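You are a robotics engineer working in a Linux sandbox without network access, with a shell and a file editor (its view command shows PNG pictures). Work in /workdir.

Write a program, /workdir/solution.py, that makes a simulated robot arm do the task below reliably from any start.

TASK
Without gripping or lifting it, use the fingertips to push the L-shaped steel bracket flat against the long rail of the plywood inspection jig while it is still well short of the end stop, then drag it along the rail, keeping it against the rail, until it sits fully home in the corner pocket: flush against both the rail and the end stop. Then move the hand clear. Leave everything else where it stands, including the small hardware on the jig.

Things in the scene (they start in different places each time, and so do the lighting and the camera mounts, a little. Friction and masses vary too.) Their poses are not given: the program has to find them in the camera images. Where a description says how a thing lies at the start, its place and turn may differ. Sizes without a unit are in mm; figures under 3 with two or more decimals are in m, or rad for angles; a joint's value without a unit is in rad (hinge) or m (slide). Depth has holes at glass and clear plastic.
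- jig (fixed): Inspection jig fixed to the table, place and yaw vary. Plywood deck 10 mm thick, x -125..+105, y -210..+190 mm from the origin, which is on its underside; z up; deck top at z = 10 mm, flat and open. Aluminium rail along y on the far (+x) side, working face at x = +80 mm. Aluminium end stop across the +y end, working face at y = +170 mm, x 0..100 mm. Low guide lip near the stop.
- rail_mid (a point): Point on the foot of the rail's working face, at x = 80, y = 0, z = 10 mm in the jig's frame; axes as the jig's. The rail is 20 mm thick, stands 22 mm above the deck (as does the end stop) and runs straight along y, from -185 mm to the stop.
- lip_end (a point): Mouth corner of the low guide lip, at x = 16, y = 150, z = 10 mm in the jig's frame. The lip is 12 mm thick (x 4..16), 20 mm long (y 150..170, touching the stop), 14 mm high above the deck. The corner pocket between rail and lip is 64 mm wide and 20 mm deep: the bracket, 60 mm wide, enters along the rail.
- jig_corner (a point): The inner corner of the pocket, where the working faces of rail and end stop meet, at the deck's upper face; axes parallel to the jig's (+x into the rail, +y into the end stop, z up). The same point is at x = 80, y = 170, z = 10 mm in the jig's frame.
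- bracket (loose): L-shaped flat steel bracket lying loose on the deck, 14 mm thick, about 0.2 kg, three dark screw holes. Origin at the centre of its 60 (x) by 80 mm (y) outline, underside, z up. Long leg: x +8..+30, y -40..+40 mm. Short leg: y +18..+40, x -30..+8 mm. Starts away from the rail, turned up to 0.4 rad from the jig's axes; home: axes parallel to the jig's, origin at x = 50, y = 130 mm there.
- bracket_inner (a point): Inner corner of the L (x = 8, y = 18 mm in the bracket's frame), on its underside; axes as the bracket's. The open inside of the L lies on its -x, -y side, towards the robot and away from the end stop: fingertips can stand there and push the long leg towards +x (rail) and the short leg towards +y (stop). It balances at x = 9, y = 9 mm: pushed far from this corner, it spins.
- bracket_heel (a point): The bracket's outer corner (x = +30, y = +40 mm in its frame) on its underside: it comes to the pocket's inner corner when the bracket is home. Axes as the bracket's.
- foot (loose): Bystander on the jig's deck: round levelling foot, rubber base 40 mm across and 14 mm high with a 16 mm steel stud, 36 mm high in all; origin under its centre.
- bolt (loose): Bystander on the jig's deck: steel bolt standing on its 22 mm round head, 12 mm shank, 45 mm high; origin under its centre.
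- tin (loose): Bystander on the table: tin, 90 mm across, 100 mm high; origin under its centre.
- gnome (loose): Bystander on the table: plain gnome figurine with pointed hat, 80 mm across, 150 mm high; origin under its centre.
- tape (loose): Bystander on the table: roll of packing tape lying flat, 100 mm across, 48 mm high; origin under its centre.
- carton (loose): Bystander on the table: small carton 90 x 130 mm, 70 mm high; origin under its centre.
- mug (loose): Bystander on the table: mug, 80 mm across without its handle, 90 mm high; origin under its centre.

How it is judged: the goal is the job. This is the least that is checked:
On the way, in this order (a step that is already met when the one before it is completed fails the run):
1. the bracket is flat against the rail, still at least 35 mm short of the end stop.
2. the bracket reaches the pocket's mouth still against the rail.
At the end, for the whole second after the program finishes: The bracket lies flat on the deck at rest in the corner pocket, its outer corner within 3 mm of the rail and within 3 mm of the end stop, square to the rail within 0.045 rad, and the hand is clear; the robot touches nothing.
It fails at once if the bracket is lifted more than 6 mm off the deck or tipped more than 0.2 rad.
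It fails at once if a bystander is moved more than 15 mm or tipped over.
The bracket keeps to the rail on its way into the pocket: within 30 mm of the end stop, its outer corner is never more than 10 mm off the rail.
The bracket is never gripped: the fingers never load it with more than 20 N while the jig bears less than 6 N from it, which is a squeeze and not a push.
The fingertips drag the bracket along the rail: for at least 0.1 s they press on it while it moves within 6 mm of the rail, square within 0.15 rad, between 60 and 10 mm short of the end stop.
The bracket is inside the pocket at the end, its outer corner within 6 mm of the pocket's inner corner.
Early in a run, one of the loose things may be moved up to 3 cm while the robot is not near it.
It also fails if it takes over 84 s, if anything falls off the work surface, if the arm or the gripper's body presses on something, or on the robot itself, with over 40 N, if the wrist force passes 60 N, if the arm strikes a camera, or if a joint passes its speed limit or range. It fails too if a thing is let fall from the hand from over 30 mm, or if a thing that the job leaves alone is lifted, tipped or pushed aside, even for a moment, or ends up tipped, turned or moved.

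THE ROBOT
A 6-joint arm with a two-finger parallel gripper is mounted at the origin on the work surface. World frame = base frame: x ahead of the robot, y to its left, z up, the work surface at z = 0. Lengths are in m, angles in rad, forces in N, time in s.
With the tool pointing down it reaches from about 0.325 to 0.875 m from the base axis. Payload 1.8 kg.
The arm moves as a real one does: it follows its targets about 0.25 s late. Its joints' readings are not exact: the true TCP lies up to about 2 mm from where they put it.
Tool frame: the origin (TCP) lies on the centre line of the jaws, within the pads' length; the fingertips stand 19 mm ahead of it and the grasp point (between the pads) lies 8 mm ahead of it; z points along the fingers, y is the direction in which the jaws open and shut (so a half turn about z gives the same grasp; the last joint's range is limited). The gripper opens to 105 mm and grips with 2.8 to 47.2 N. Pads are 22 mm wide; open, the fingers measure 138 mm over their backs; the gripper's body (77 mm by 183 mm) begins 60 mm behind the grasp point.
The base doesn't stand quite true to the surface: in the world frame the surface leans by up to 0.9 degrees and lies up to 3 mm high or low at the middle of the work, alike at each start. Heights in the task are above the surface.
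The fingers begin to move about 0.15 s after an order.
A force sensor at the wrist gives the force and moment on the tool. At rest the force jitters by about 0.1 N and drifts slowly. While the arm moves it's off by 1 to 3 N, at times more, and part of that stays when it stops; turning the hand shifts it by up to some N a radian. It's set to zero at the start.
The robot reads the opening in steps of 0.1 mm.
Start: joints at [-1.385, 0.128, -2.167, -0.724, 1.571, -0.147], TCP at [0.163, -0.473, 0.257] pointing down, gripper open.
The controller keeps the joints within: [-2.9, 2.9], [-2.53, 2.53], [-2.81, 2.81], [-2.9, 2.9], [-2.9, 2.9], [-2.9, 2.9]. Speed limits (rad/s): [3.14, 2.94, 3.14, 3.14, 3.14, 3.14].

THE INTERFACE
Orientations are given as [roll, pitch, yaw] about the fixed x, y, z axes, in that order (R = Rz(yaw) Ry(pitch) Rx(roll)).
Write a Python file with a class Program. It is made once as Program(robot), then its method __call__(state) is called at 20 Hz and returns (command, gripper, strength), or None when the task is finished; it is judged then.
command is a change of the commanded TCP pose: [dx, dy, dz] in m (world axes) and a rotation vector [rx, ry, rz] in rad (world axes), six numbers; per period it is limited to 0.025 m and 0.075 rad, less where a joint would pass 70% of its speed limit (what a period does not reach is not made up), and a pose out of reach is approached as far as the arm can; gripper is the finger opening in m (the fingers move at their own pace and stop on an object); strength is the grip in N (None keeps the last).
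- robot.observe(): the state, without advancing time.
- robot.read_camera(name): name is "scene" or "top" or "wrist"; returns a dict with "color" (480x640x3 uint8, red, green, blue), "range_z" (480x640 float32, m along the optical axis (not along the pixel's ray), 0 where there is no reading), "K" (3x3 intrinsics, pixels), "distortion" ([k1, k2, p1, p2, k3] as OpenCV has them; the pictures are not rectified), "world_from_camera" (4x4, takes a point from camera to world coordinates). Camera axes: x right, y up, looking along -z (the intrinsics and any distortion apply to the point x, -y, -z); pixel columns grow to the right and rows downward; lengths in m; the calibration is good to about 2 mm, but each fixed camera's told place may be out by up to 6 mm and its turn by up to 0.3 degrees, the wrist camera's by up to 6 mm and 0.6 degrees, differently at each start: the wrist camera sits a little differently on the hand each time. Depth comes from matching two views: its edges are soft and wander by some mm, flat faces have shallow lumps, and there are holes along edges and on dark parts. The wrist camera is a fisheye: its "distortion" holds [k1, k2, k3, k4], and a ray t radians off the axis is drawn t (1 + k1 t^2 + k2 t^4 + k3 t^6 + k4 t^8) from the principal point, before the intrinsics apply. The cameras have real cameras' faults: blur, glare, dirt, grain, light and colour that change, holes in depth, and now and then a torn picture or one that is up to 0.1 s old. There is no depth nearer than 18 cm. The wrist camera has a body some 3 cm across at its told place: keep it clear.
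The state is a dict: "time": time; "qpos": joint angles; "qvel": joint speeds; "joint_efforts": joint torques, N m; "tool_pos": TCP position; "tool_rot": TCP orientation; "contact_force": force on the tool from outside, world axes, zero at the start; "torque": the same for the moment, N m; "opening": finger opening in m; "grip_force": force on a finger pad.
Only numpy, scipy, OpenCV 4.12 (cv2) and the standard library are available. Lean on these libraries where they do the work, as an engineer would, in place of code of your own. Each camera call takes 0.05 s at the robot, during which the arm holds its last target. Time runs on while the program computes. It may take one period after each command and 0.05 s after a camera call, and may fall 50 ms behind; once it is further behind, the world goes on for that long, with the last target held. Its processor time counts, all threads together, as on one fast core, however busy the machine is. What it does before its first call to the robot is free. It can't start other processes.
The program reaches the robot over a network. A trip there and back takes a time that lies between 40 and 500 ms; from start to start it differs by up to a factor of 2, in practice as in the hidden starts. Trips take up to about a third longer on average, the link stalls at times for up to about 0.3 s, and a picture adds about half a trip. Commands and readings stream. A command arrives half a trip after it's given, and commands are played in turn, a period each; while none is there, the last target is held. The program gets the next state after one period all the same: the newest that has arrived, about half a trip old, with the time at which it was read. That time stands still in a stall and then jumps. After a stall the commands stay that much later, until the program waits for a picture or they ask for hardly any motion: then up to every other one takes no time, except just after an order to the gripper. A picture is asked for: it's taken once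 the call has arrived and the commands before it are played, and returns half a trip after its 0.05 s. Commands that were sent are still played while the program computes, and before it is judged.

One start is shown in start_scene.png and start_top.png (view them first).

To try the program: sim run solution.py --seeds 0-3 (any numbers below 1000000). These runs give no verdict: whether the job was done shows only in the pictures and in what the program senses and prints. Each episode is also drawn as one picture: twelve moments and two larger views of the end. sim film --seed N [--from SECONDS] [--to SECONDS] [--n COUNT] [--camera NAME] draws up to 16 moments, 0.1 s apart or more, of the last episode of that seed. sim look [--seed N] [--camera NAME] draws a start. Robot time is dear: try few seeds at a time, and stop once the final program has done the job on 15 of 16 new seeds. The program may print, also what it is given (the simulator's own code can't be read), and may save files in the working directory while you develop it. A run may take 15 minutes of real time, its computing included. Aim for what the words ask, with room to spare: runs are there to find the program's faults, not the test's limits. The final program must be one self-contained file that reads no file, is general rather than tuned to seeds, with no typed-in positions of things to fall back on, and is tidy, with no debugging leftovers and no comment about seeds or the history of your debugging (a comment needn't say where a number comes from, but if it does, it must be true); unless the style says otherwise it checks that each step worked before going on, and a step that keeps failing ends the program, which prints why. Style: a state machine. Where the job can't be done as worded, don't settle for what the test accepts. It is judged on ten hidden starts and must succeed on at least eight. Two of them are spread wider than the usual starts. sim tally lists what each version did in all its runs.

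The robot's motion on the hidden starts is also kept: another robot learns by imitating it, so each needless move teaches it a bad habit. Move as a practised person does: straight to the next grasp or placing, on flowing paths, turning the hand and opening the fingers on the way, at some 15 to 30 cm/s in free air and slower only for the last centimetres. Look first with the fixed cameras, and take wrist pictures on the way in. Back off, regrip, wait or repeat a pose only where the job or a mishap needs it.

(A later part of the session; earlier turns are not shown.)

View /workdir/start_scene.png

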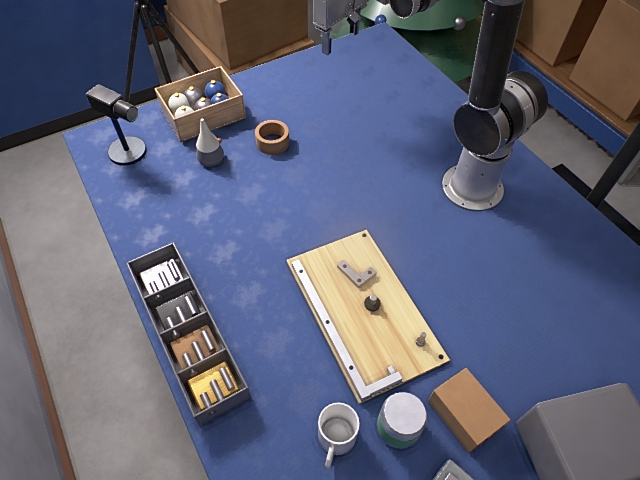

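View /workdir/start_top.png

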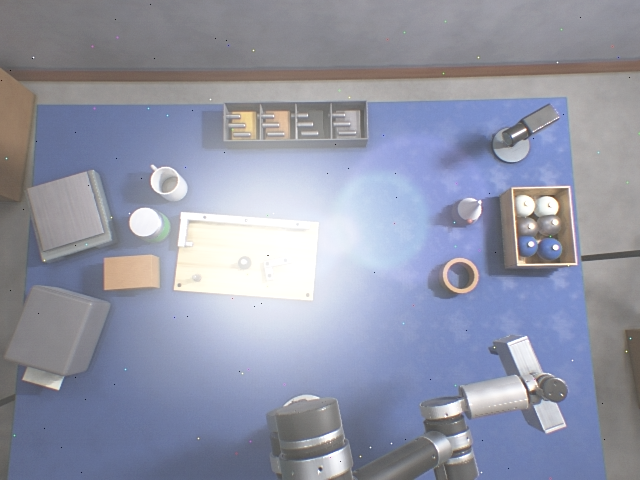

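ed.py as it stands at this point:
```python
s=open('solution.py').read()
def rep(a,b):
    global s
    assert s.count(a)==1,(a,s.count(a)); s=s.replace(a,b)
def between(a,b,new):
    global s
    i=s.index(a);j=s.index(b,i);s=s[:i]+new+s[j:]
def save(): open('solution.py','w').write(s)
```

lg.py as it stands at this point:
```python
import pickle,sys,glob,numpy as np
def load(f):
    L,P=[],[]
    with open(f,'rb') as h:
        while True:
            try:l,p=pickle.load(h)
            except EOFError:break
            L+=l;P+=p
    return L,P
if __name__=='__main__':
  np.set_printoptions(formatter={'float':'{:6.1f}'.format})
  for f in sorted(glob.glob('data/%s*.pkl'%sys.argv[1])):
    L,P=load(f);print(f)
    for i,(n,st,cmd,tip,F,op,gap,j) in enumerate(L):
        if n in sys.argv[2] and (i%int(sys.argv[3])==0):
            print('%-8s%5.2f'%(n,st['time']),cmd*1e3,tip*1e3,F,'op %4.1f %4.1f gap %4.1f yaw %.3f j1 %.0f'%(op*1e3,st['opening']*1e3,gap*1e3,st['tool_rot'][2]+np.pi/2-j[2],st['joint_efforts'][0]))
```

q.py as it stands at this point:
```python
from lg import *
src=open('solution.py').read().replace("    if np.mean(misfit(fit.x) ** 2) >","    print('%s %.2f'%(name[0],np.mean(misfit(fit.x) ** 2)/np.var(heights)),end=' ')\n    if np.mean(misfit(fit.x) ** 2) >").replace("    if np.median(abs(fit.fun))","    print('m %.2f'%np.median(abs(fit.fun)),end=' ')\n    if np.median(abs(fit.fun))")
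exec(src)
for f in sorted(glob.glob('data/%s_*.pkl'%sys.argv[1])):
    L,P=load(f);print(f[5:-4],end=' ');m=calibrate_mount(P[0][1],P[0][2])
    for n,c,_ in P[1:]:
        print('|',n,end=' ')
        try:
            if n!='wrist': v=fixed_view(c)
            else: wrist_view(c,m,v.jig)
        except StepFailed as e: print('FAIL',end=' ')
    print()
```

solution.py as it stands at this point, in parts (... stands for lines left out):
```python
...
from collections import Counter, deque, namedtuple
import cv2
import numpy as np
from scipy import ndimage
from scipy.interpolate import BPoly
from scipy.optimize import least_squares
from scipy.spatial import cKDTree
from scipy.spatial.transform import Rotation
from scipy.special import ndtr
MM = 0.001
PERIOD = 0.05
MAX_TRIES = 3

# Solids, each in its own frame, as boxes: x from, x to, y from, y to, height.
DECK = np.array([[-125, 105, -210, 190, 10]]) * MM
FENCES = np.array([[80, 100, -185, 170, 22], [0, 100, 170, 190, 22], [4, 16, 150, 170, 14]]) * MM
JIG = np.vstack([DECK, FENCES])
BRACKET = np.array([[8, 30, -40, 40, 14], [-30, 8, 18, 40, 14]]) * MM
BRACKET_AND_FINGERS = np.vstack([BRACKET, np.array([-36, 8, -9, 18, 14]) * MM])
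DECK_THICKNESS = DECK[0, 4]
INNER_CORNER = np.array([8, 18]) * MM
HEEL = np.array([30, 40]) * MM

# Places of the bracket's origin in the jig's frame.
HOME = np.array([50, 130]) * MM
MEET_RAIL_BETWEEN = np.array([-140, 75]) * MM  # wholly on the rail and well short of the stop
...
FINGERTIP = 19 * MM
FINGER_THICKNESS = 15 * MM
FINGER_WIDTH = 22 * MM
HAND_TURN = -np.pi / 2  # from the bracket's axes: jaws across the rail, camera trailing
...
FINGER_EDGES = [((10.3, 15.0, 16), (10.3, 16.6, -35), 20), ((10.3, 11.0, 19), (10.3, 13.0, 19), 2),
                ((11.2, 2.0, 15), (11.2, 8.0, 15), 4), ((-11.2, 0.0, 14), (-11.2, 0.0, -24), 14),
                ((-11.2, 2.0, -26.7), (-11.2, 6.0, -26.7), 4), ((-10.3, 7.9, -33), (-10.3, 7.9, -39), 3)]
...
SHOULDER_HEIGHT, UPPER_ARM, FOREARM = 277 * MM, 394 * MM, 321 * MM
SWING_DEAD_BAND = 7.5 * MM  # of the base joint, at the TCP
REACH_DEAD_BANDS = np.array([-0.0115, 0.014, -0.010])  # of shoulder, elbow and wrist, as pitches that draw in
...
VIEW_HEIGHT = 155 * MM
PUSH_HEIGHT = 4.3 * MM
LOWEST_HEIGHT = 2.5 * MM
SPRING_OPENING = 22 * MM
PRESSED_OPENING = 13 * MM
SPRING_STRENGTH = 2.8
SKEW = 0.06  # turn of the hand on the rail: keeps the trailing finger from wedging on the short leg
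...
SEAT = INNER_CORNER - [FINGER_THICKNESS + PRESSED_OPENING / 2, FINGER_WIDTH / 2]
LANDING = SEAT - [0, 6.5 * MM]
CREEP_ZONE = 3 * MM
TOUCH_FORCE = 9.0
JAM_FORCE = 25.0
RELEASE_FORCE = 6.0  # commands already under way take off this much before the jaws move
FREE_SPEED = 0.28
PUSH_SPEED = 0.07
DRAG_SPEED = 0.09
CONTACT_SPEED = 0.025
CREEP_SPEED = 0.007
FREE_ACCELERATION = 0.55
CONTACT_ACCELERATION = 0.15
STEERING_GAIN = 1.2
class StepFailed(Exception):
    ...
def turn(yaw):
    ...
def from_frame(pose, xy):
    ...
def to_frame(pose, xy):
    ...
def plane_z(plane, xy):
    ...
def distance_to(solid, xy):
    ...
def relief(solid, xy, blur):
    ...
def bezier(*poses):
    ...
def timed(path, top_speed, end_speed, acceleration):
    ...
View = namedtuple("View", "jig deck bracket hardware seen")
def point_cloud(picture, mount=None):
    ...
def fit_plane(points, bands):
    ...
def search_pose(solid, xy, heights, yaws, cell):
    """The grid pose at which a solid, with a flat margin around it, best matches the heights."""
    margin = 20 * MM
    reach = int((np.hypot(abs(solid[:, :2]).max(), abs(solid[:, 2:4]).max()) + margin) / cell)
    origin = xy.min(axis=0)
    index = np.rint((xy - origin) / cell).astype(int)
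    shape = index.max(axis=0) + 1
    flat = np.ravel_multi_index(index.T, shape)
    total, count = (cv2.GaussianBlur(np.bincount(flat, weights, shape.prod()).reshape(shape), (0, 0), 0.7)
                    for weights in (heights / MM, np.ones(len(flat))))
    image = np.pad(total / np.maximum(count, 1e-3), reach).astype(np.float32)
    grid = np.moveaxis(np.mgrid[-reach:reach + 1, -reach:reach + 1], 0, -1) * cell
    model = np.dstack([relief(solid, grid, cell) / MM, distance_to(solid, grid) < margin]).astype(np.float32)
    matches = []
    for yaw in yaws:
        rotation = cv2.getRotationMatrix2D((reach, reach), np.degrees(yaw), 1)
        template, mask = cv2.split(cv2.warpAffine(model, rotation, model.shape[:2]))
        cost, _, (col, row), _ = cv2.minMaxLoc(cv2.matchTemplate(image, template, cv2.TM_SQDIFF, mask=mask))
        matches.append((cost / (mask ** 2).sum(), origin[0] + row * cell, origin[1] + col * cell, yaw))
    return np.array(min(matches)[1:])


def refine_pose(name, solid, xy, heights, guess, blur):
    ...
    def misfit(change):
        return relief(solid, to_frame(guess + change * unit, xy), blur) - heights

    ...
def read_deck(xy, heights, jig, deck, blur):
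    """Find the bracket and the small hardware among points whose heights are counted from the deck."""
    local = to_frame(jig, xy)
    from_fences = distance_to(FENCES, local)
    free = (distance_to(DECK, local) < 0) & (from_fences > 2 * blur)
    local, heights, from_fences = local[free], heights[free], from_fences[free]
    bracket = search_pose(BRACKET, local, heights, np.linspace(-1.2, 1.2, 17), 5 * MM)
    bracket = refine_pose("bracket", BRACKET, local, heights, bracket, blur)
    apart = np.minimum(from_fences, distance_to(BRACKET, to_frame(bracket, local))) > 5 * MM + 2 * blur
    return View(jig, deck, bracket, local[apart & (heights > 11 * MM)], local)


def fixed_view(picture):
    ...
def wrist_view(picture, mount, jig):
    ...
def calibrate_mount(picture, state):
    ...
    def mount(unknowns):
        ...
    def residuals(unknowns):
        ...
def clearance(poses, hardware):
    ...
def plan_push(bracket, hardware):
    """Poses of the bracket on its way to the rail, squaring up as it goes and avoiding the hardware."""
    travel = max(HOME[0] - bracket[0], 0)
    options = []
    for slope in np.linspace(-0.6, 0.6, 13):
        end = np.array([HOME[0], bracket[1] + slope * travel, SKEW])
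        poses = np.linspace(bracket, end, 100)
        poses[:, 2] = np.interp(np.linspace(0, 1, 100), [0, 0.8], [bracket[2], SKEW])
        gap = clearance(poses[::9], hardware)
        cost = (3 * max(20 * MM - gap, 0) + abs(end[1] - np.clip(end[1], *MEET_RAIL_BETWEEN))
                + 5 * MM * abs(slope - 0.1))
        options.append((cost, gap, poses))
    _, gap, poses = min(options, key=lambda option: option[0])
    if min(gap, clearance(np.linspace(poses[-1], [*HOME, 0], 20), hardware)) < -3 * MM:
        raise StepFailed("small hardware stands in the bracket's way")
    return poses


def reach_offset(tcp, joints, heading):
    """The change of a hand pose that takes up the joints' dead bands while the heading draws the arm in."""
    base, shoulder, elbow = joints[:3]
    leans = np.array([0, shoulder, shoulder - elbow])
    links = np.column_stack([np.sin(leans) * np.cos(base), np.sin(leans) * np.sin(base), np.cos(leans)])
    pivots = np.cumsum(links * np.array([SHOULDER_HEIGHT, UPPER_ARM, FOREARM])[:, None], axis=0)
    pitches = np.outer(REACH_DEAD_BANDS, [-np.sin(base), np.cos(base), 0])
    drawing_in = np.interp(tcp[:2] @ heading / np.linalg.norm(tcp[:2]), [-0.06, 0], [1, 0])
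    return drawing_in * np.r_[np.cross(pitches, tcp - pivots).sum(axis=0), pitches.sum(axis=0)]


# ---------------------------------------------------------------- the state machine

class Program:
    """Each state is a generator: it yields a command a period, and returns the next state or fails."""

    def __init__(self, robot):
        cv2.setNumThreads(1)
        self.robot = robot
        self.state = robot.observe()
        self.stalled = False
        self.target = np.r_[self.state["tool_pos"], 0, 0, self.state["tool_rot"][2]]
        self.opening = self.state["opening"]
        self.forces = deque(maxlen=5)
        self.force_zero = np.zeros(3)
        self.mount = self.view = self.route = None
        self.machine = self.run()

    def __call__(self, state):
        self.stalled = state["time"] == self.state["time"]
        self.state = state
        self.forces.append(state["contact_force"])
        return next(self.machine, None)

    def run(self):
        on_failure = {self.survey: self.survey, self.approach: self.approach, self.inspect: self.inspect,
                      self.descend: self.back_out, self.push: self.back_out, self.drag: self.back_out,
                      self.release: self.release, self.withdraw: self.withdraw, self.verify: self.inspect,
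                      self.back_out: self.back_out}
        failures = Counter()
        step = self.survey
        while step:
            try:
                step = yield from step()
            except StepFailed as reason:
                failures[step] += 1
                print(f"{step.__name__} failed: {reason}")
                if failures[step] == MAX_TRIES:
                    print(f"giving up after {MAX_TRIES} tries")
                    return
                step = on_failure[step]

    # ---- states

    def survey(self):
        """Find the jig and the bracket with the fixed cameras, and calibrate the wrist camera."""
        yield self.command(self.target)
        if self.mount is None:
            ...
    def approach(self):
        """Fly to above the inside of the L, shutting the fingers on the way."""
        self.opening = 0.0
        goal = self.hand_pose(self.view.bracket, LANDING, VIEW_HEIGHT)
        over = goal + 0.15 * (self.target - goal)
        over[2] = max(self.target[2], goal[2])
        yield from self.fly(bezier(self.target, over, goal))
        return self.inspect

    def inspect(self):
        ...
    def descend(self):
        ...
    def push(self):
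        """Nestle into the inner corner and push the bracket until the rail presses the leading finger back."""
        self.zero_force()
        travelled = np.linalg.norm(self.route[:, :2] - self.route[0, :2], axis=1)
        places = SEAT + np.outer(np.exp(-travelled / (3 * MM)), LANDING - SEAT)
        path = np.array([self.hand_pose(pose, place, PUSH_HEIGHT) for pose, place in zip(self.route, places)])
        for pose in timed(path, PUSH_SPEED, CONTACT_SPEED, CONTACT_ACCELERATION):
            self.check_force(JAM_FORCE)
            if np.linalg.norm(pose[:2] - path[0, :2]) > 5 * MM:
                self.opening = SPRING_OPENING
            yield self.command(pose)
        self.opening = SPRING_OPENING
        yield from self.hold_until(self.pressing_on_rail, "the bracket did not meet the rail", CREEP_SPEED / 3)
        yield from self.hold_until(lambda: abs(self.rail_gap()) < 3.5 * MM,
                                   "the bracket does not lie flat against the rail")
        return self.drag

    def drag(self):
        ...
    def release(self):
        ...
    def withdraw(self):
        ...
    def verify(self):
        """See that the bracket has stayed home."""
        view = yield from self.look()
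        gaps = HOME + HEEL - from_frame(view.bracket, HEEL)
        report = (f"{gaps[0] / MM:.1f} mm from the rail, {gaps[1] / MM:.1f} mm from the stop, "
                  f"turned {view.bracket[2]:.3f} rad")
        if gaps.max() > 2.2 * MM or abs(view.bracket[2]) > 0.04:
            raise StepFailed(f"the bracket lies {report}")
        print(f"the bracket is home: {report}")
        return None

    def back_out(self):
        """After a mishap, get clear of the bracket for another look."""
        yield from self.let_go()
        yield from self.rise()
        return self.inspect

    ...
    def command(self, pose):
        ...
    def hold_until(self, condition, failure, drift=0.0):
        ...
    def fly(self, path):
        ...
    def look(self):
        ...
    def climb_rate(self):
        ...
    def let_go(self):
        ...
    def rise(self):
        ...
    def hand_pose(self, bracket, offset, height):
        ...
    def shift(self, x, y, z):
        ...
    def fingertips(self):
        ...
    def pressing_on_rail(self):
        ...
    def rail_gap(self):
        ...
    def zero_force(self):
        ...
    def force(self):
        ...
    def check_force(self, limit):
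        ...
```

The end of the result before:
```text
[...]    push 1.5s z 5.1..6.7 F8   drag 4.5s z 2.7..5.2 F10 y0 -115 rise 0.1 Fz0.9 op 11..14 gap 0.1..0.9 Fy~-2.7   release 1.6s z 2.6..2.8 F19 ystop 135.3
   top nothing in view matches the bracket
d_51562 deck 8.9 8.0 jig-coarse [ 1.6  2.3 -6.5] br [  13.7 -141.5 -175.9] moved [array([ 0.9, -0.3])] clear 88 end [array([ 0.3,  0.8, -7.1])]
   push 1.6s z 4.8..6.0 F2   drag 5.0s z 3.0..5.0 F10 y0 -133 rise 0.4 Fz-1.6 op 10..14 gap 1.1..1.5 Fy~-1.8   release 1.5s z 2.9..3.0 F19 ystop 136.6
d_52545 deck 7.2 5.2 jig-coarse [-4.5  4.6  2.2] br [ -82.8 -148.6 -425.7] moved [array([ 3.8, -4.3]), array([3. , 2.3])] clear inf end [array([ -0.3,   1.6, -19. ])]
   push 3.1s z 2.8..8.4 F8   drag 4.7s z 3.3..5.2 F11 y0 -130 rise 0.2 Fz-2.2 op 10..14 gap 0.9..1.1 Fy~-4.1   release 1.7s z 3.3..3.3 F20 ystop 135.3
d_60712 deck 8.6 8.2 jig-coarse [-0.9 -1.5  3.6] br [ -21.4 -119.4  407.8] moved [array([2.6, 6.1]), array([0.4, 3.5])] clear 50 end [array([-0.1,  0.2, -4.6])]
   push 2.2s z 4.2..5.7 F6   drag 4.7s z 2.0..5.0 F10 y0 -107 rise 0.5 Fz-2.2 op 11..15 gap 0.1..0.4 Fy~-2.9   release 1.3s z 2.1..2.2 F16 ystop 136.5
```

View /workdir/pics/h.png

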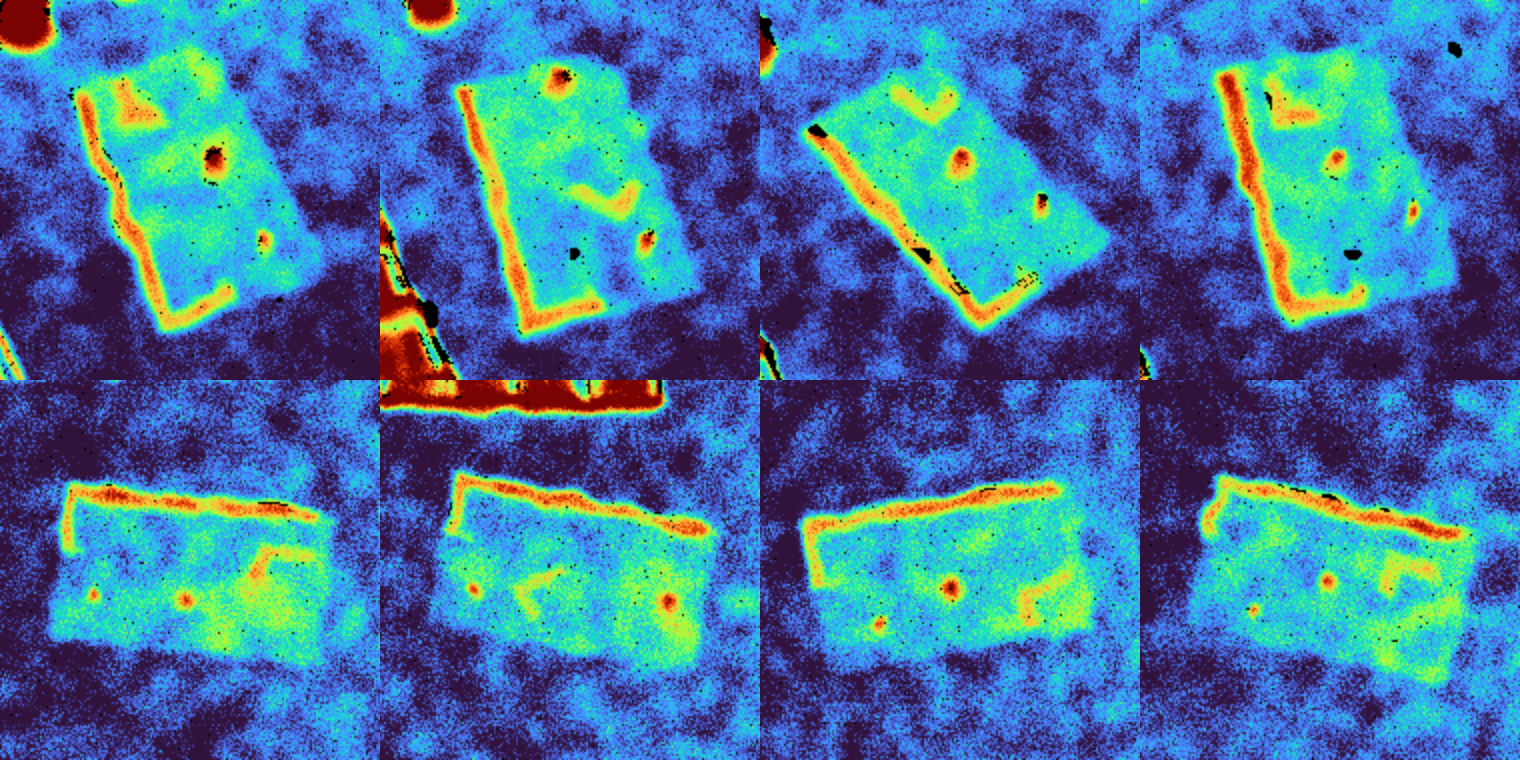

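```bash
cd /workdir; python3 - <<'E'
from ed import *
rep("[-36, 8, -9, 18, 14]","[-40, 8, -11, 18, 14]")
rep('''        cost, _, (col, row), _ = cv2.minMaxLoc(cv2.matchTemplate(image, template, cv2.TM_SQDIFF, mask=mask))
        matches.append((cost / (mask ** 2).sum(), origin''','''        area = (mask ** 2).sum()
        mean_square = cv2.matchTemplate(image, template, cv2.TM_SQDIFF, mask=mask) / area
        mean = (cv2.matchTemplate(image, mask ** 2, cv2.TM_CCORR) - (template * mask ** 2).sum()) / area
        cost, _, (col, row), _ = cv2.minMaxLoc(mean_square - np.minimum(abs(mean), lump / MM) ** 2)
        matches.append((cost, origin''')
rep("    margin = 20 * MM\n","    margin, lump = 20 * MM, 4 * MM\n")
rep('best matches the heights."""','best matches the heights, lumps aside."""')
rep("""        return relief(solid, to_frame(guess + change * unit, xy), blur) - heights
""","""        difference = relief(solid, to_frame(guess + change * unit, xy), blur) - heights
        return difference - difference.mean()
""")
rep("np.mean(misfit(fit.x) ** 2)","np.var(misfit(fit.x))")
rep("(from_fences > 2 * blur)","(from_fences > 3 * MM + 1.5 * blur)")
rep("    bracket = search_pose(BRACKET, local, heights,","    capped = np.minimum(heights, 16 * MM)\n    bracket = search_pose(BRACKET, local, capped,")
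rep("BRACKET, local, heights, bracket","BRACKET, local, capped, bracket")
rep("< 3.5 * MM","< 4.5 * MM");rep("gaps.max() > 2.2","gaps.max() > 2.5")
rep("""    return poses
""","""    if travel > 10 * MM and poses[-1, 1] > HOME[1] - 35 * MM:
        raise StepFailed("the bracket cannot be brought to the rail well short of the end stop")
    return poses
""")
between("        over = goal + 0.15","        return self.inspect",'''        start = np.r_[self.state["tool_pos"], self.target[3:]]
        # The path stays high over the things on the table, and bows out around the robot's base.
        crest = (start + goal) / 2
        crest[:2] *= (np.linalg.norm(start[:2]) + np.linalg.norm(goal[:2])) / 2 / np.linalg.norm(crest[:2])
        crest[2] = max(start[2], goal[2])
        self.target = start
        yield from self.fly(bezier(start, crest, goal))
''')
between("    def run(self)","    # ---- states",'''    def run(self):
        # A state that fails is tried again, unless another is named for it here.
        on_failure = {self.descend: self.back_out, self.push: self.back_out, self.drag: self.back_out,
                      self.verify: self.inspect}
        failures = Counter()
        step = self.survey
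        while step:
            try:
                step = yield from step()
            except StepFailed as reason:
                print(f"{step.__name__} failed: {reason}")
                failures[step] += 1
                step = on_failure.get(step, step)
            if failures[step] == MAX_TRIES or (MAX_TRIES in failures.values() and step != self.back_out):
                print(f"giving up: {failures.most_common(1)[0][0].__name__} failed {MAX_TRIES} times")
                return

''')
save()
E
sed -i 's/np.mean(misfit(fit.x) \*\* 2)/np.var(misfit(fit.x))/g' q.py; python3 q.py '[bcd]'; python3 sm.py '[bcd]' | grep -o '^._[0-9]*\|end.*' | paste - -
python3 - <<'E'
import subprocess,cv2,numpy as np
o=[]
for s in [0,5,8,9,10,11,14,16]:
    f=subprocess.run(f'sim film --seed {s} --from 0 --to 6 --n 4 --camera top',shell=True,capture_output=True,text=True).stdout.split()[-1]
    im=cv2.imread(f);print(im.shape);o.append(im)
h,w=o[0].shape[:2];nc=4 if w/h>4 else 2;tw=w//nc;th=tw*3//4
d=[np.dstack([cv2.cvtColor(t,cv2.COLOR_BGR2GRAY) for t in (i[:th,:tw],i[:th,:tw],i[-th:,-tw:])]) for i in o]
d=[cv2.resize(x,(480,360)) for x in d]
cv2.imwrite('pics/n.png',np.vstack([np.hstack(d[:4]),np.hstack(d[4:])]))
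E
```

View /workdir/pics/n.png

```text
b_51562 m 0.53 | scene j 0.39 b 0.21 | top j 0.35 b 0.69 FAIL | wrist j 0.28 b 0.04 j 0.11 | wrist j 0.25 b 0.03 j 0.15 
b_52545 m 0.65 | scene j 0.31 b 0.22 | top j 0.32 b 0.20 | wrist j 0.30 b 0.04 j 0.05 | wrist j 0.24 b 0.04 j 0.14 
b_57882 m 0.95 | scene j 0.31 b 0.17 | top j 0.35 b 0.26 | wrist j 0.29 b 0.05 j 0.15 | wrist j 0.18 b 0.04 j 0.07 
b_59780 m 0.61 | scene j 0.30 b 0.15 | top j 0.37 b 0.12 | wrist j 0.21 b 0.04 j 0.06 | wrist j 0.20 b 0.04 j 0.07 
c_50321 m 0.51 | scene j 0.29 b 0.22 | top j 0.30 b 0.31 | wrist j 0.32 b 0.04 j 0.15 | wrist j 0.23 b 0.05 j 0.15 
c_51562 m 0.53 | scene j 0.39 b 0.21 | top j 0.35 b 0.69 FAIL | wrist j 0.28 b 0.04 j 0.11 | wrist j 0.25 b 0.03 j 0.15 
c_52545 m 0.65 | scene j 0.31 b 0.22 | top j 0.32 b 0.20 | wrist j 0.31 b 0.04 j 0.06 | wrist j 0.24 b 0.03 j 0.15 
c_60712 m 0.69 | scene j 0.26 b 0.24 | top j 0.37 b 0.25 | wrist j 0.20 b 0.03 j 0.04 | wrist j 0.23 b 0.04 j 0.15 
d_49557 m 0.45 | scene j 0.26 b 0.25 | top j 0.33 b 0.19 | wrist j 0.21 b 0.04 j 0.04 | wrist j 0.23 b 0.03 j 0.14 
d_51562 m 0.53 | scene j 0.39 b 0.21 | top j 0.35 b 0.69 FAIL | wrist j 0.28 b 0.04 j 0.11 | wrist j 0.25 b 0.03 j 0.15 
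d_52545 m 0.65 | scene j 0.31 b 0.22 | top j 0.32 b 0.20 | wrist j 0.31 b 0.04 j 0.06 | wrist j 0.24 b 0.04 j 0.15 
d_60712 m 0.69 | scene j 0.26 b 0.24 | top j 0.37 b 0.25 | wrist j 0.20 b 0.03 j 0.04 | wrist j 0.24 b 0.05 j 0.16 
b_51562	end [array([ -0.4,   1.3, -13.8])]
b_52545	end [array([ 0. ,  0.5, -4.8])]
b_57882	end [array([ -0.8,   1.7, -23.7])]
b_59780	end [array([-0.3,  0.8, -6.3])]
c_50321	end [array([ 0.5,  0.4, 21.4])]
c_51562	end [array([ 0.2,  2.1, -9.4])]
c_52545	end [array([ -0.2,   1.6, -11. ])]
c_60712	end [array([ -0.5,   1.1, -13.4])]
d_49557	end [array([ 1.6, -0.5, 19.2])]
d_51562	end [array([ 0.3,  0.7, -6.8])]
d_52545	end [array([ -0.4,   1.6, -20.5])]
d_60712	end [array([-0.2,  0.4, -6.1])]
(900, 1200, 3)
(900, 1200, 3)
(900, 1200, 3)
(900, 1200, 3)
(900, 1200, 3)
(900, 1200, 3)
(900, 1200, 3)
(900, 1200, 3)
```

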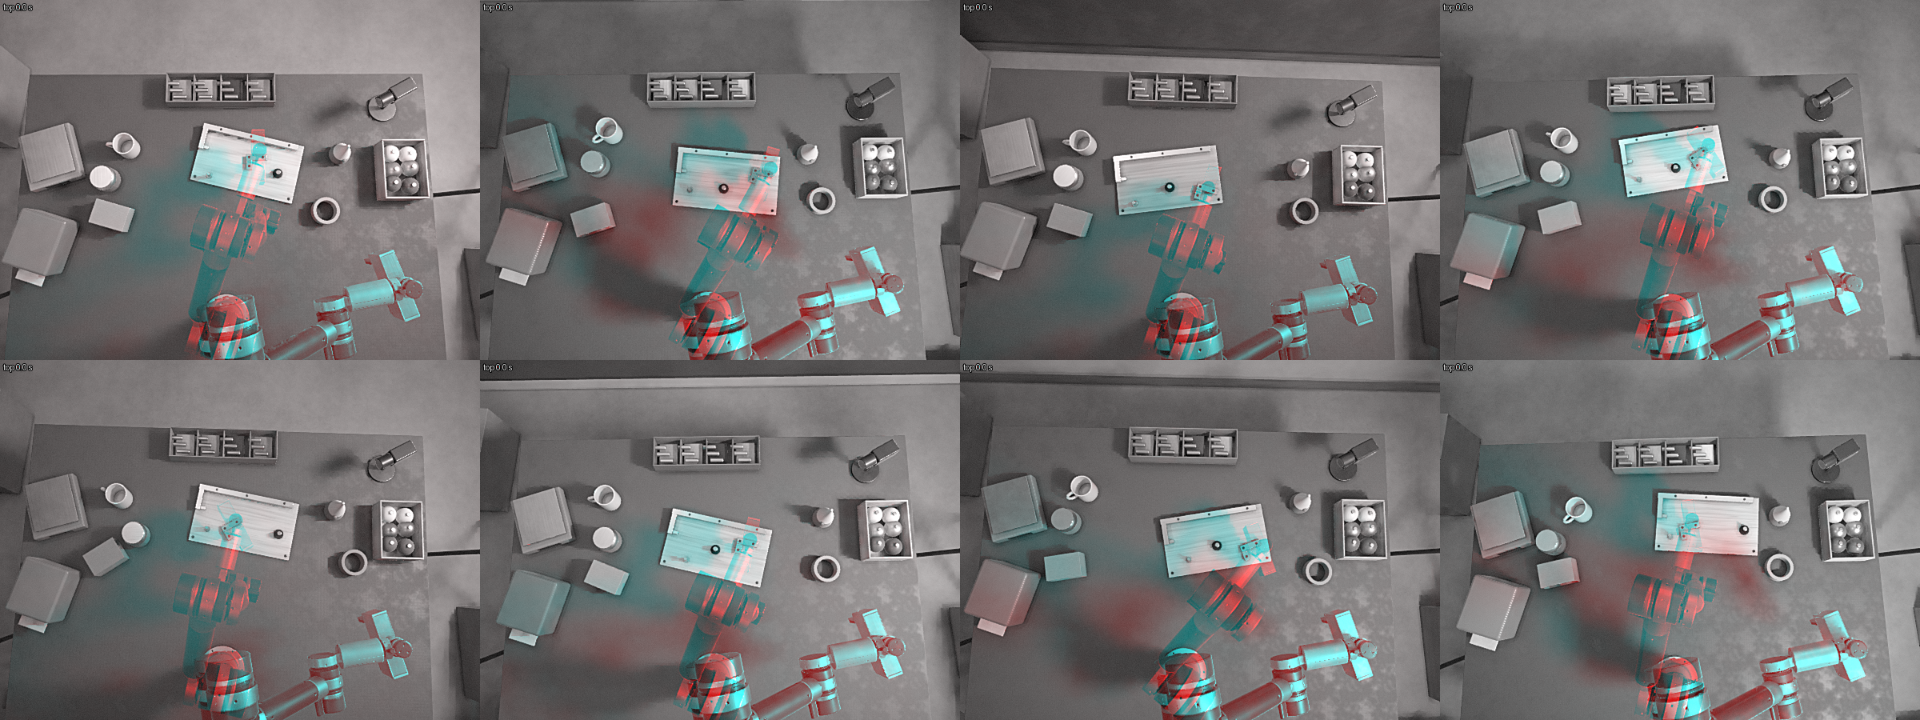

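```bash
cd /workdir; python3 - <<'E'
from ed import *
rep("(from_fences > 3 * MM + 1.5 * blur)","(from_fences > 2 * blur)");save()
E
python3 - <<'E'
from lg import *
import solution as S
np.set_printoptions(precision=3,suppress=True)
L,P=load('data/d_51562.pkl')
rp=S.refine_pose
def spy(name,solid,xy,h,g,blur):
    if name=='bracket':
        print('guess',g)
        for gg in (g,np.array([.0137,-.1415,-.17])):
            k=S.distance_to(solid,S.to_frame(gg,xy))<.015;r=S.relief(solid,S.to_frame(gg,xy[k]),blur);print(k.sum(),np.var(r-h[k])/np.var(h[k]),np.std(r-h[k]),np.polyfit(r,h[k],1),np.corrcoef(r,h[k])[0,1])
    return rp(name,solid,xy,h,g,blur)
S.refine_pose=spy
for n,c,_ in P[1:3]:
    try:print(S.fixed_view(c).bracket)
    except S.StepFailed as e:print(e)
E
```

```text
guess [ 0.015 -0.145 -0.3  ]
202 0.2837995061088379 0.0031278655023516113 [1.096 0.   ] 0.8495688607600484
206 0.23007581577430114 0.00288402354945123 [ 1.16 -0.  ] 0.8859130546082624
[ 0.012 -0.142 -0.243]
guess [-0.01 -0.12  1.05]
213 0.7021844545408483 0.003625321198086304 [0.629 0.002] 0.6758618028358226
210 0.7151014944822139 0.004823666195886174 [ 0.72 -0.  ] 0.5794581827297934
nothing in view matches the bracket
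```

```bash
cd /workdir; (cat solution.py; cat <<'E'
_TAG='f'
_P=Program
class Program(_P):
    nd=0;nv=0
    def approach(s):
        s.view=s.view._replace(bracket=s.view.bracket+[.02,-.022,.2])
        return (yield from super().approach())
    def drag(s):
        s.nd+=1
        if s.nd>1: return (yield from super().drag())
        for i,c in enumerate(super().drag()):
            if i==16: raise StepFailed('injected')
            yield c
    def verify(s):
        s.nv+=1
        yield from super().verify()
        if s.nv==1: raise StepFailed('injected')
E
cat devtail.py) > fault.py; sim run fault.py --seeds 7,13; python3 sm.py f; sed -n '1,80p;245,500p' solution.py
```

```text
seed 7: ran (31.22 s, 0.73 s of it while the program computed)
  peaks (forces smoothed over 0.04 s; joint_speed as a share of its limit): {'wrist_N': 16.7, 'joint_speed': 0.25}
  printed:
    id f_58993
    drag failed: injected
    the bracket is home: -0.2 mm from the rail, 1.4 mm from the stop, turned -0.008 rad
    verify failed: injected
    the bracket is home: -0.4 mm from the rail, 1.9 mm from the stop, turned -0.009 rad
seed 13: ran (33.55 s, 0.75 s of it while the program computed)
  peaks (forces smoothed over 0.04 s; joint_speed as a share of its limit): {'wrist_N': 20.77, 'joint_speed': 0.31}
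  printed:
    id f_49424
    drag failed: injected
    the bracket is home: 0.0 mm from the rail, 0.9 mm from the stop, turned 0.002 rad
    verify failed: injected
    the bracket is home: 0.9 mm from the rail, 0.5 mm from the stop, turned 0.006 rad
seed 7 drawn, picture: /workdir/pics/film_24_7.png
seed 13 drawn, picture: /workdir/pics/film_24_13.png
2 run
f_49424 deck 5.8 6.1 jig-coarse [-1.9 -2.3  6.4] br [  -5.4  -29.7 -549.9] moved [array([-0.8,  0.7]), array([-0.1,  3. ])] clear 48 end [array([  2.5, 113.2, -19.8]), array([0. , 0.9, 2.2]), array([-0.4,  1.1, -1.7]), array([0.9, 0.6, 5.6])]
   push 19.1s z 4.8..9.2 F3   drag 19.3s z 3.5..5.4 F10 y0 -18 rise 1.8 Fz0.1 op 7..15 gap -0.1..0.7 Fy~-2.6   release 11.1s z 3.1..4.0 F21 ystop 135.3
f_58993 deck 7.9 6.1 jig-coarse [3.1 2.5 7. ] br [-52.3 -37.3  20.7] moved [array([-3.4,  0.3]), array([ 2., -2.])] clear 38 end [array([  2.3, 111.7,  -1.6]), array([ 0.1,  1.1, -6.5]), array([-0.2,  1.5, -3.8]), array([-0.2,  1.2, -7.1])]
   push 17.9s z 4.9..9.2 F8   drag 18.5s z 3.0..6.1 F11 y0 -22 rise 1.2 Fz-0.7 op 7..14 gap 1.1..1.6 Fy~-2.7   release 10.4s z 3.2..3.7 F17 ystop 133.7
"""Push an L-shaped bracket against the jig's rail, then drag it along the rail into the corner pocket.

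The fingertips stand in the inner corner of the L with the jaws opening towards the rail. The jaws are
held a little open at their lowest strength, so that the leading finger yields like a constant-force
spring: it keeps the bracket on the rail, and the opening tells where the rail is.

States: survey > approach > inspect > descend > push > drag > release > withdraw > verify.
Planar poses are (x, y, yaw). Hand poses are the TCP's (x, y, z), the tool's slight tilts from pointing
down about the world's x and y, and its yaw; so a command is the difference of two hand poses.
"""
from collections import Counter, deque, namedtuple

import cv2
import numpy as np
from scipy import ndimage
from scipy.interpolate import BPoly
from scipy.optimize import least_squares
from scipy.spatial import cKDTree
from scipy.spatial.transform import Rotation
from scipy.special import ndtr

MM = 0.001
PERIOD = 0.05
MAX_TRIES = 3

# Solids, each in its own frame, as boxes: x from, x to, y from, y to, height.
DECK = np.array([[-125, 105, -210, 190, 10]]) * MM
FENCES = np.array([[80, 100, -185, 170, 22], [0, 100, 170, 190, 22], [4, 16, 150, 170, 14]]) * MM
JIG = np.vstack([DECK, FENCES])
BRACKET = np.array([[8, 30, -40, 40, 14], [-30, 8, 18, 40, 14]]) * MM
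BRACKET_AND_FINGERS = np.vstack([BRACKET, np.array([-40, 8, -11, 18, 14]) * MM])
DECK_THICKNESS = DECK[0, 4]
INNER_CORNER = np.array([8, 18]) * MM
HEEL = np.array([30, 40]) * MM

# Places of the bracket's origin in the jig's frame.
HOME = np.array([50, 130]) * MM
MEET_RAIL_BETWEEN = np.array([-140, 75]) * MM  # wholly on the rail and well short of the stop

# The hand.
FINGERTIP = 19 * MM
FINGER_THICKNESS = 15 * MM
FINGER_WIDTH = 22 * MM
HAND_TURN = -np.pi / 2  # from the bracket's axes: jaws across the rail, camera trailing
# Edges of a finger's outline in the wrist picture: from, to, number of samples.
# In mm in the tool frame, but with y counted from the pad's face.
FINGER_EDGES = [((10.3, 15.0, 16), (10.3, 16.6, -35), 20), ((10.3, 11.0, 19), (10.3, 13.0, 19), 2),
                ((11.2, 2.0, 15), (11.2, 8.0, 15), 4), ((-11.2, 0.0, 14), (-11.2, 0.0, -24), 14),
                ((-11.2, 2.0, -26.7), (-11.2, 6.0, -26.7), 4), ((-10.3, 7.9, -33), (-10.3, 7.9, -39), 3)]

# The arm. In contact, a joint that reverses stands still until its target has crossed a dead band.
SHOULDER_HEIGHT, UPPER_ARM, FOREARM = 277 * MM, 394 * MM, 321 * MM
SWING_DEAD_BAND = 7.5 * MM  # of the base joint, at the TCP
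REACH_DEAD_BANDS = np.array([-0.0115, 0.014, -0.010])  # of shoulder, elbow and wrist, as pitches that draw in

# The job. Heights are those of the fingertips above the deck.
VIEW_HEIGHT = 155 * MM
PUSH_HEIGHT = 4.3 * MM
LOWEST_HEIGHT = 2.5 * MM
SPRING_OPENING = 22 * MM
PRESSED_OPENING = 13 * MM
SPRING_STRENGTH = 2.8
SKEW = 0.06  # turn of the hand on the rail: keeps the trailing finger from wedging on the short leg
# Places of the TCP in the bracket's frame: in the inner corner, and with the shut fingers clear of both legs.
SEAT = INNER_CORNER - [FINGER_THICKNESS + PRESSED_OPENING / 2, FINGER_WIDTH / 2]
LANDING = SEAT - [0, 6.5 * MM]
CREEP_ZONE = 3 * MM
TOUCH_FORCE = 9.0
JAM_FORCE = 25.0
RELEASE_FORCE = 6.0  # commands already under way take off this much before the jaws move
FREE_SPEED = 0.28
PUSH_SPEED = 0.07
DRAG_SPEED = 0.09
CONTACT_SPEED = 0.025
CREEP_SPEED = 0.007
FREE_ACCELERATION = 0.55
CONTACT_ACCELERATION = 0.15
STEERING_GAIN = 1.2


    """Measure a roughly known jig, and what lies on it, in a wrist picture."""
    points = point_cloud(picture, mount)
    outside = distance_to(DECK, to_frame(jig, points[:, :2]))
    deck = fit_plane(points[outside < 0], np.array([8, 4, 2, 2]) * MM)
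    heights = points[:, 2] - plane_z(deck, points[:, :2])
    keep = (outside < 30 * MM) & (heights < 50 * MM)
    xy, heights = points[keep, :2], heights[keep]
    from_table = np.minimum(heights + DECK_THICKNESS, 35 * MM)
    rough = refine_pose("jig", JIG, xy, from_table, jig, 5 * MM)
    view = read_deck(xy, heights, rough, deck, 1.5 * MM)
    # A bracket beside a fence would pull the fit towards itself, so the fine fit leaves it out.
    bare = distance_to(BRACKET, to_frame(view.bracket, to_frame(rough, xy))) > 4 * MM
    jig = refine_pose("jig", JIG, xy[bare], from_table[bare], rough, 1.5 * MM)
    place, hardware, seen = (to_frame(jig, from_frame(rough, local))
                             for local in (view.bracket[:2], view.hardware, view.seen))
    return View(jig, deck, np.r_[place, view.bracket[2] + rough[2] - jig[2]], hardware, seen)


def calibrate_mount(picture, state):
    """The wrist camera's true pose in its told frame, from the outline of the open fingers in its depth."""
    edge = np.vstack([np.linspace(*line) for line in FINGER_EDGES]) * MM + [0, state["opening"] / 2, 0]
    outline = Rotation.from_euler("xyz", state["tool_rot"]).apply(np.vstack([edge, edge * [1, -1, 1]]))
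    told = picture["world_from_camera"]
    outline = (outline + state["tool_pos"] - told[:3, 3]) @ told[:3, :3]
    hand = cv2.medianBlur((picture["range_z"] < 0.22).astype(np.uint8), 5)
    outside = cv2.distanceTransform(1 - hand, cv2.DIST_L2, 5) - cv2.distanceTransform(hand, cv2.DIST_L2, 5)
    outside = cv2.GaussianBlur(outside, (0, 0), 1).astype(float)

    def mount(unknowns):
        matrix = np.eye(4)
        matrix[:3, 3] = unknowns[:3] * 3 * MM
        matrix[:3, :3] = Rotation.from_rotvec(unknowns[3:6] * 0.003).as_matrix()
        return matrix

    def residuals(unknowns):
        matrix, halo = mount(unknowns), unknowns[6]
        seen = (outline - matrix[:3, 3]) @ matrix[:3, :3] * [1, -1, -1]
        pixels = cv2.fisheye.distortPoints((seen[:, :2] / seen[:, 2:])[None], picture["K"],
                                           np.asarray(picture["distortion"], float))[0]
        return np.r_[ndimage.map_coordinates(outside, pixels.T[::-1], order=1, mode="nearest") + halo, unknowns[:6]]

    fit = least_squares(residuals, np.zeros(7), loss="soft_l1", ftol=1e-5, max_nfev=50)
    if np.median(abs(fit.fun)) > 2 or np.linalg.norm(mount(fit.x)[:3, 3]) > 12 * MM:
        raise StepFailed("the fingers' outline does not show in the wrist picture")
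    return mount(fit.x)


# ---------------------------------------------------------------- planning

def clearance(poses, hardware):
    """Least gap between the small hardware and the bracket with the fingers in it, over some poses."""
    strays = 3
    if len(hardware) <= strays:
        return np.inf
    gaps = distance_to(BRACKET_AND_FINGERS, np.array([to_frame(pose, hardware) for pose in poses]))
    return np.sort(gaps.min(axis=0))[strays]


def plan_push(bracket, hardware):
    """Poses of the bracket on its way to the rail, squaring up as it goes and avoiding the hardware."""
    travel = max(HOME[0] - bracket[0], 0)
    options = []
    for slope in np.linspace(-0.6, 0.6, 13):
        end = np.array([HOME[0], bracket[1] + slope * travel, SKEW])
        poses = np.linspace(bracket, end, 100)
        poses[:, 2] = np.interp(np.linspace(0, 1, 100), [0, 0.8], [bracket[2], SKEW])
        gap = clearance(poses[::9], hardware)
        cost = (3 * max(20 * MM - gap, 0) + abs(end[1] - np.clip(end[1], *MEET_RAIL_BETWEEN))
                + 5 * MM * abs(slope - 0.1))
        options.append((cost, gap, poses))
    _, gap, poses = min(options, key=lambda option: option[0])
    if min(gap, clearance(np.linspace(poses[-1], [*HOME, 0], 20), hardware)) < -3 * MM:
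        raise StepFailed("small hardware stands in the bracket's way")
    if travel > 10 * MM and poses[-1, 1] > HOME[1] - 35 * MM:
        raise StepFailed("the bracket cannot be brought to the rail well short of the end stop")
    return poses


def reach_offset(tcp, joints, heading):
    """The change of a hand pose that takes up the joints' dead bands while the heading draws the arm in."""
    base, shoulder, elbow = joints[:3]
    leans = np.array([0, shoulder, shoulder - elbow])
    links = np.column_stack([np.sin(leans) * np.cos(base), np.sin(leans) * np.sin(base), np.cos(leans)])
    pivots = np.cumsum(links * np.array([SHOULDER_HEIGHT, UPPER_ARM, FOREARM])[:, None], axis=0)
    pitches = np.outer(REACH_DEAD_BANDS, [-np.sin(base), np.cos(base), 0])
    drawing_in = np.interp(tcp[:2] @ heading / np.linalg.norm(tcp[:2]), [-0.06, 0], [1, 0])
    return drawing_in * np.r_[np.cross(pitches, tcp - pivots).sum(axis=0), pitches.sum(axis=0)]


# ---------------------------------------------------------------- the state machine

class Program:
    """Each state is a generator: it yields a command a period, and returns the next state or fails."""

    def __init__(self, robot):
        cv2.setNumThreads(1)
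        self.robot = robot
        self.state = robot.observe()
        self.stalled = False
        self.target = np.r_[self.state["tool_pos"], 0, 0, self.state["tool_rot"][2]]
        self.opening = self.state["opening"]
        self.forces = deque(maxlen=5)
        self.force_zero = np.zeros(3)
        self.mount = self.view = self.route = None
        self.machine = self.run()

    def __call__(self, state):
        self.stalled = state["time"] == self.state["time"]
        self.state = state
        self.forces.append(state["contact_force"])
        return next(self.machine, None)

    def run(self):
        # A state that fails is tried again, unless another is named for it here.
        on_failure = {self.descend: self.back_out, self.push: self.back_out, self.drag: self.back_out,
                      self.verify: self.inspect}
        failures = Counter()
        step = self.survey
        while step:
            try:
                step = yield from step()
            except StepFailed as reason:
                print(f"{step.__name__} failed: {reason}")
                failures[step] += 1
                step = on_failure.get(step, step)
            if failures[step] == MAX_TRIES or (MAX_TRIES in failures.values() and step != self.back_out):
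                print(f"giving up: {failures.most_common(1)[0][0].__name__} failed {MAX_TRIES} times")
                return

    # ---- states

    def survey(self):
        """Find the jig and the bracket with the fixed cameras, and calibrate the wrist camera."""
        yield self.command(self.target)
        if self.mount is None:
            self.mount = calibrate_mount(self.robot.read_camera("wrist"), self.state)
        views = []
        for camera in ("scene", "top"):
            try:
                views.append(fixed_view(self.robot.read_camera(camera)))
            except StepFailed as reason:
                print(f"{camera} camera: {reason}")
        if not views:
            raise StepFailed("neither fixed camera shows the jig with the bracket")
        if np.linalg.norm(views[0].jig[:2] - views[-1].jig[:2]) > 40 * MM:
            raise StepFailed("the fixed cameras disagree on where the jig is")
        self.view = views[0]._replace(jig=np.mean([view.jig for view in views], axis=0),
                                      deck=np.mean([view.deck for view in views], axis=0))
        return self.approach

    def approach(self):
        """Fly to above the inside of the L, shutting the fingers on the way."""
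        self.opening = 0.0
        goal = self.hand_pose(self.view.bracket, LANDING, VIEW_HEIGHT)
        start = np.r_[self.state["tool_pos"], self.target[3:]]
        # The path stays high over the things on the table, and bows out around the robot's base.
        crest = (start + goal) / 2
        crest[:2] *= (np.linalg.norm(start[:2]) + np.linalg.norm(goal[:2])) / 2 / np.linalg.norm(crest[:2])
        crest[2] = max(start[2], goal[2])
        self.target = start
        yield from self.fly(bezier(start, crest, goal))
        return self.inspect

    def inspect(self):
        """Measure everything from close by and plan the push."""
        view = yield from self.look()
        hidden = cKDTree(view.seen[::3]).query(self.view.hardware)[0] > 8 * MM
        self.view = view._replace(hardware=np.vstack([view.hardware, self.view.hardware[hidden]]))
        self.route = plan_push(self.view.bracket, self.view.hardware)
        return self.descend

    def descend(self):
        """Lower the shut fingertips into the inside of the L, clear of both legs."""
        self.zero_force()
        goal = self.hand_pose(self.view.bracket, LANDING, PUSH_HEIGHT)
        over = goal + self.shift(0, 0, VIEW_HEIGHT / 2)
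        for pose in timed(bezier(self.target, over, over, goal), FREE_SPEED, 2 * CONTACT_SPEED, FREE_ACCELERATION):
            self.check_force(TOUCH_FORCE)
            yield self.command(pose)
        yield from self.hold_until(lambda: self.fingertips()[2] < PUSH_HEIGHT + 5 * MM,
                                   "the fingertips did not get down beside the bracket")
        self.check_force(TOUCH_FORCE)
        return self.push

    def push(self):
        """Nestle into the inner corner and push the bracket until the rail presses the leading finger back."""
        self.zero_force()
        travelled = np.linalg.norm(self.route[:, :2] - self.route[0, :2], axis=1)
        places = SEAT + np.outer(np.exp(-travelled / (3 * MM)), LANDING - SEAT)
        path = np.array([self.hand_pose(pose, place, PUSH_HEIGHT) for pose, place in zip(self.route, places)])
        for pose in timed(path, PUSH_SPEED, CONTACT_SPEED, CONTACT_ACCELERATION):
            self.check_force(JAM_FORCE)
            if np.linalg.norm(pose[:2] - path[0, :2]) > 5 * MM:
                self.opening = SPRING_OPENING
            yield self.command(pose)
        self.opening = SPRING_OPENING
        yield from self.hold_until(self.pressing_on_rail, "the bracket did not meet the rail", CREEP_SPEED / 3)
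        yield from self.hold_until(lambda: abs(self.rail_gap()) < 4.5 * MM,
                                   "the bracket does not lie flat against the rail")
        return self.drag

    def drag(self):
        """Slide along the rail, steering by the finger's yield, until the end stop pushes back."""
        goal = from_frame(np.r_[HOME, SKEW], SEAT)[1]
        place = to_frame(self.view.jig, self.target[:2])
        height, speed, taken_up = PUSH_HEIGHT, 0.0, np.zeros(6)
        friction = deque([0.0], maxlen=15)
        while True:
            short, resistance = goal - self.fingertips()[1], -self.force()[1]
            if short > 12 * MM:
                friction.append(resistance)
            elif resistance > max(TOUCH_FORCE, np.median(friction) + TOUCH_FORCE / 2):
                return self.release
            self.check_force(JAM_FORCE)
            if short < -15 * MM or place[1] > goal + 30 * MM:
                raise StepFailed("the bracket did not meet the end stop")
            if abs(self.rail_gap()) > 7 * MM:
                raise StepFailed("the fingers lost the bracket or the rail")
            to_creep = max(goal - CREEP_ZONE - place[1], 0)
            speed = min(speed + CONTACT_ACCELERATION * PERIOD, DRAG_SPEED, CREEP_SPEED + to_creep / 0.35)
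            if to_creep > 0 or not self.stalled:
                sideways = STEERING_GAIN * (self.state["opening"] - PRESSED_OPENING) / 2
                place += PERIOD * np.array([sideways, speed])
                height += PERIOD * self.climb_rate()
            pose = self.hand_pose(np.r_[place, SKEW], [0, 0], height)
            taken_up += 0.25 * (reach_offset(pose[:3], self.state["qpos"], turn(self.view.jig[2])[:, 1]) - taken_up)
            yield self.command(pose + taken_up)

    def release(self):
        """Let go of the seated bracket."""
        yield from self.let_go()
        return self.withdraw

    def withdraw(self):
        """Lift the hand clear."""
        yield from self.rise()
        return self.verify

    def verify(self):
        """See that the bracket has stayed home."""
        view = yield from self.look()
        gaps = HOME + HEEL - from_frame(view.bracket, HEEL)
        report = (f"{gaps[0] / MM:.1f} mm from the rail, {gaps[1] / MM:.1f} mm from the stop, "
                  f"turned {view.bracket[2]:.3f} rad")
        if gaps.max() > 2.5 * MM or abs(view.bracket[2]) > 0.04:
            raise StepFailed(f"the bracket lies {report}")
        print(f"the bracket is home: {report}")
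        return None

    def back_out(self):
        """After a mishap, get clear of the bracket for another look."""
        yield from self.let_go()
        yield from self.rise()
        return self.inspect

    # ---- motions
```

```bash
cd /workdir; python3 - <<'E'
from ed import *
rep("(heights > 11 * MM)","(heights > 8 * MM + blur)");save()
from lg import *
import solution as S
rd=S.read_deck;out=[]
def spy(xy,h,jig,deck,blur):
    v=rd(xy,h,jig,deck,blur);l=S.to_frame(jig,xy)
    k=(S.distance_to(S.DECK,l)<0)&(l[:,0]>13)&(np.minimum(S.distance_to(S.FENCES,l),S.distance_to(S.BRACKET,S.to_frame(v.bracket,l)))>.017)
    out.append((round(float(np.sort(h[k])[-4]*1e3),1),len(v.hardware)));return v
S.read_deck=spy
for f in {g[7:]:g for g in glob.glob('data/[abcdf]_*')}.values():
    L,P=load(f)
    for n,c,_ in P[1:3]:
        try:S.fixed_view(c)
        except S.StepFailed:pass
print(out)
L,P=load('data/d_60712.pkl');t=np.array([x[1]['time'] for x in L]);p=np.array([x[1]['tool_pos'] for x in L]);T=np.arange(1,17,.25)
print((np.linalg.norm(np.diff([np.interp(T,t,c) for c in p.T]),axis=0)/.25*100).round().astype(int))
E
sim run solution.py --seeds 100-107
```

```text
seed 100: ran (17.88 s, 0.29 s of it while the program computed)
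  peaks (forces smoothed over 0.04 s; joint_speed as a share of its limit): {'wrist_N': 17.07, 'joint_speed': 0.23}
  printed:
    the bracket is home: -0.5 mm from the rail, 1.1 mm from the stop, turned -0.004 rad
seed 101: ran (17.0 s, 0.3 s of it while the program computed)
  peaks (forces smoothed over 0.04 s; joint_speed as a share of its limit): {'wrist_N': 22.31, 'joint_speed': 0.32}
  printed:
    the bracket is home: 0.0 mm from the rail, 1.6 mm from the stop, turned -0.003 rad
seed 102: ran (17.39 s, 0.27 s of it while the program computed)
  peaks (forces smoothed over 0.04 s; joint_speed as a share of its limit): {'wrist_N': 19.36, 'joint_speed': 0.29}
  printed:
    the bracket is home: 0.3 mm from the rail, 1.4 mm from the stop, turned -0.003 rad
seed 103: ran (17.37 s, 0.3 s of it while the program computed)
  peaks (forces smoothed over 0.04 s; joint_speed as a share of its limit): {'wrist_N': 21.28, 'joint_speed': 0.3}
  printed:
    scene camera: nothing in view matches the bracket
    the bracket is home: 0.5 mm from the rail, 1.2 mm from the stop, turned -0.001 rad
seed 104: ran (17.05 s, 0.25 s of it while the program computed)
  peaks (forces smoothed over 0.04 s; joint_speed as a share of its limit): {'wrist_N': 16.41, 'joint_speed': 0.31}
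  printed:
    the bracket is home: 0.3 mm from the rail, 0.7 mm from the stop, turned 0.002 rad
seed 105: ran (17.6 s, 0.28 s of it while the program computed)
  peaks (forces smoothed over 0.04 s; joint_speed as a share of its limit): {'wrist_N': 20.33, 'joint_speed': 0.37}
  printed:
    the bracket is home: -0.1 mm from the rail, 1.0 mm from the stop, turned -0.010 rad
seed 106: ran (18.19 s, 0.29 s of it while the program computed)
  peaks (forces smoothed over 0.04 s; joint_speed as a share of its limit): {'wrist_N': 19.12, 'joint_speed': 0.31}
  printed:
    top camera: nothing in view matches the bracket
    the bracket is home: 0.0 mm from the rail, 1.3 mm from the stop, turned -0.004 rad
seed 107: ran (15.78 s, 0.23 s of it while the program computed)
  peaks (forces smoothed over 0.04 s; joint_speed as a share of its limit): {'wrist_N': 16.91, 'joint_speed': 0.24}
  printed:
    the bracket is home: 0.5 mm from the rail, -0.2 mm from the stop, turned 0.005 rad
seed 100 drawn, picture: /workdir/pics/film_32_100.png
seed 101 drawn, picture: /workdir/pics/film_32_101.png
seed 102 drawn, picture: /workdir/pics/film_32_102.png
seed 103 drawn, picture: /workdir/pics/film_32_103.png
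seed 104 drawn, picture: /workdir/pics/film_32_104.png
seed 105 drawn, picture: /workdir/pics/film_32_105.png
seed 106 drawn, picture: /workdir/pics/film_32_106.png
seed 107 drawn, picture: /workdir/pics/film_32_107.png
8 run
Traceback (most recent call last):
  File "<stdin>", line 14, in <module>
  File "/workdir/solution.py", line 241, in fixed_view
    return read_deck(xy, heights - level, jig, table + [0, 0, level], 6 * MM)
  File "<stdin>", line 9, in spy
IndexError: index -4 is out of bounds for axis 0 with size 0
```

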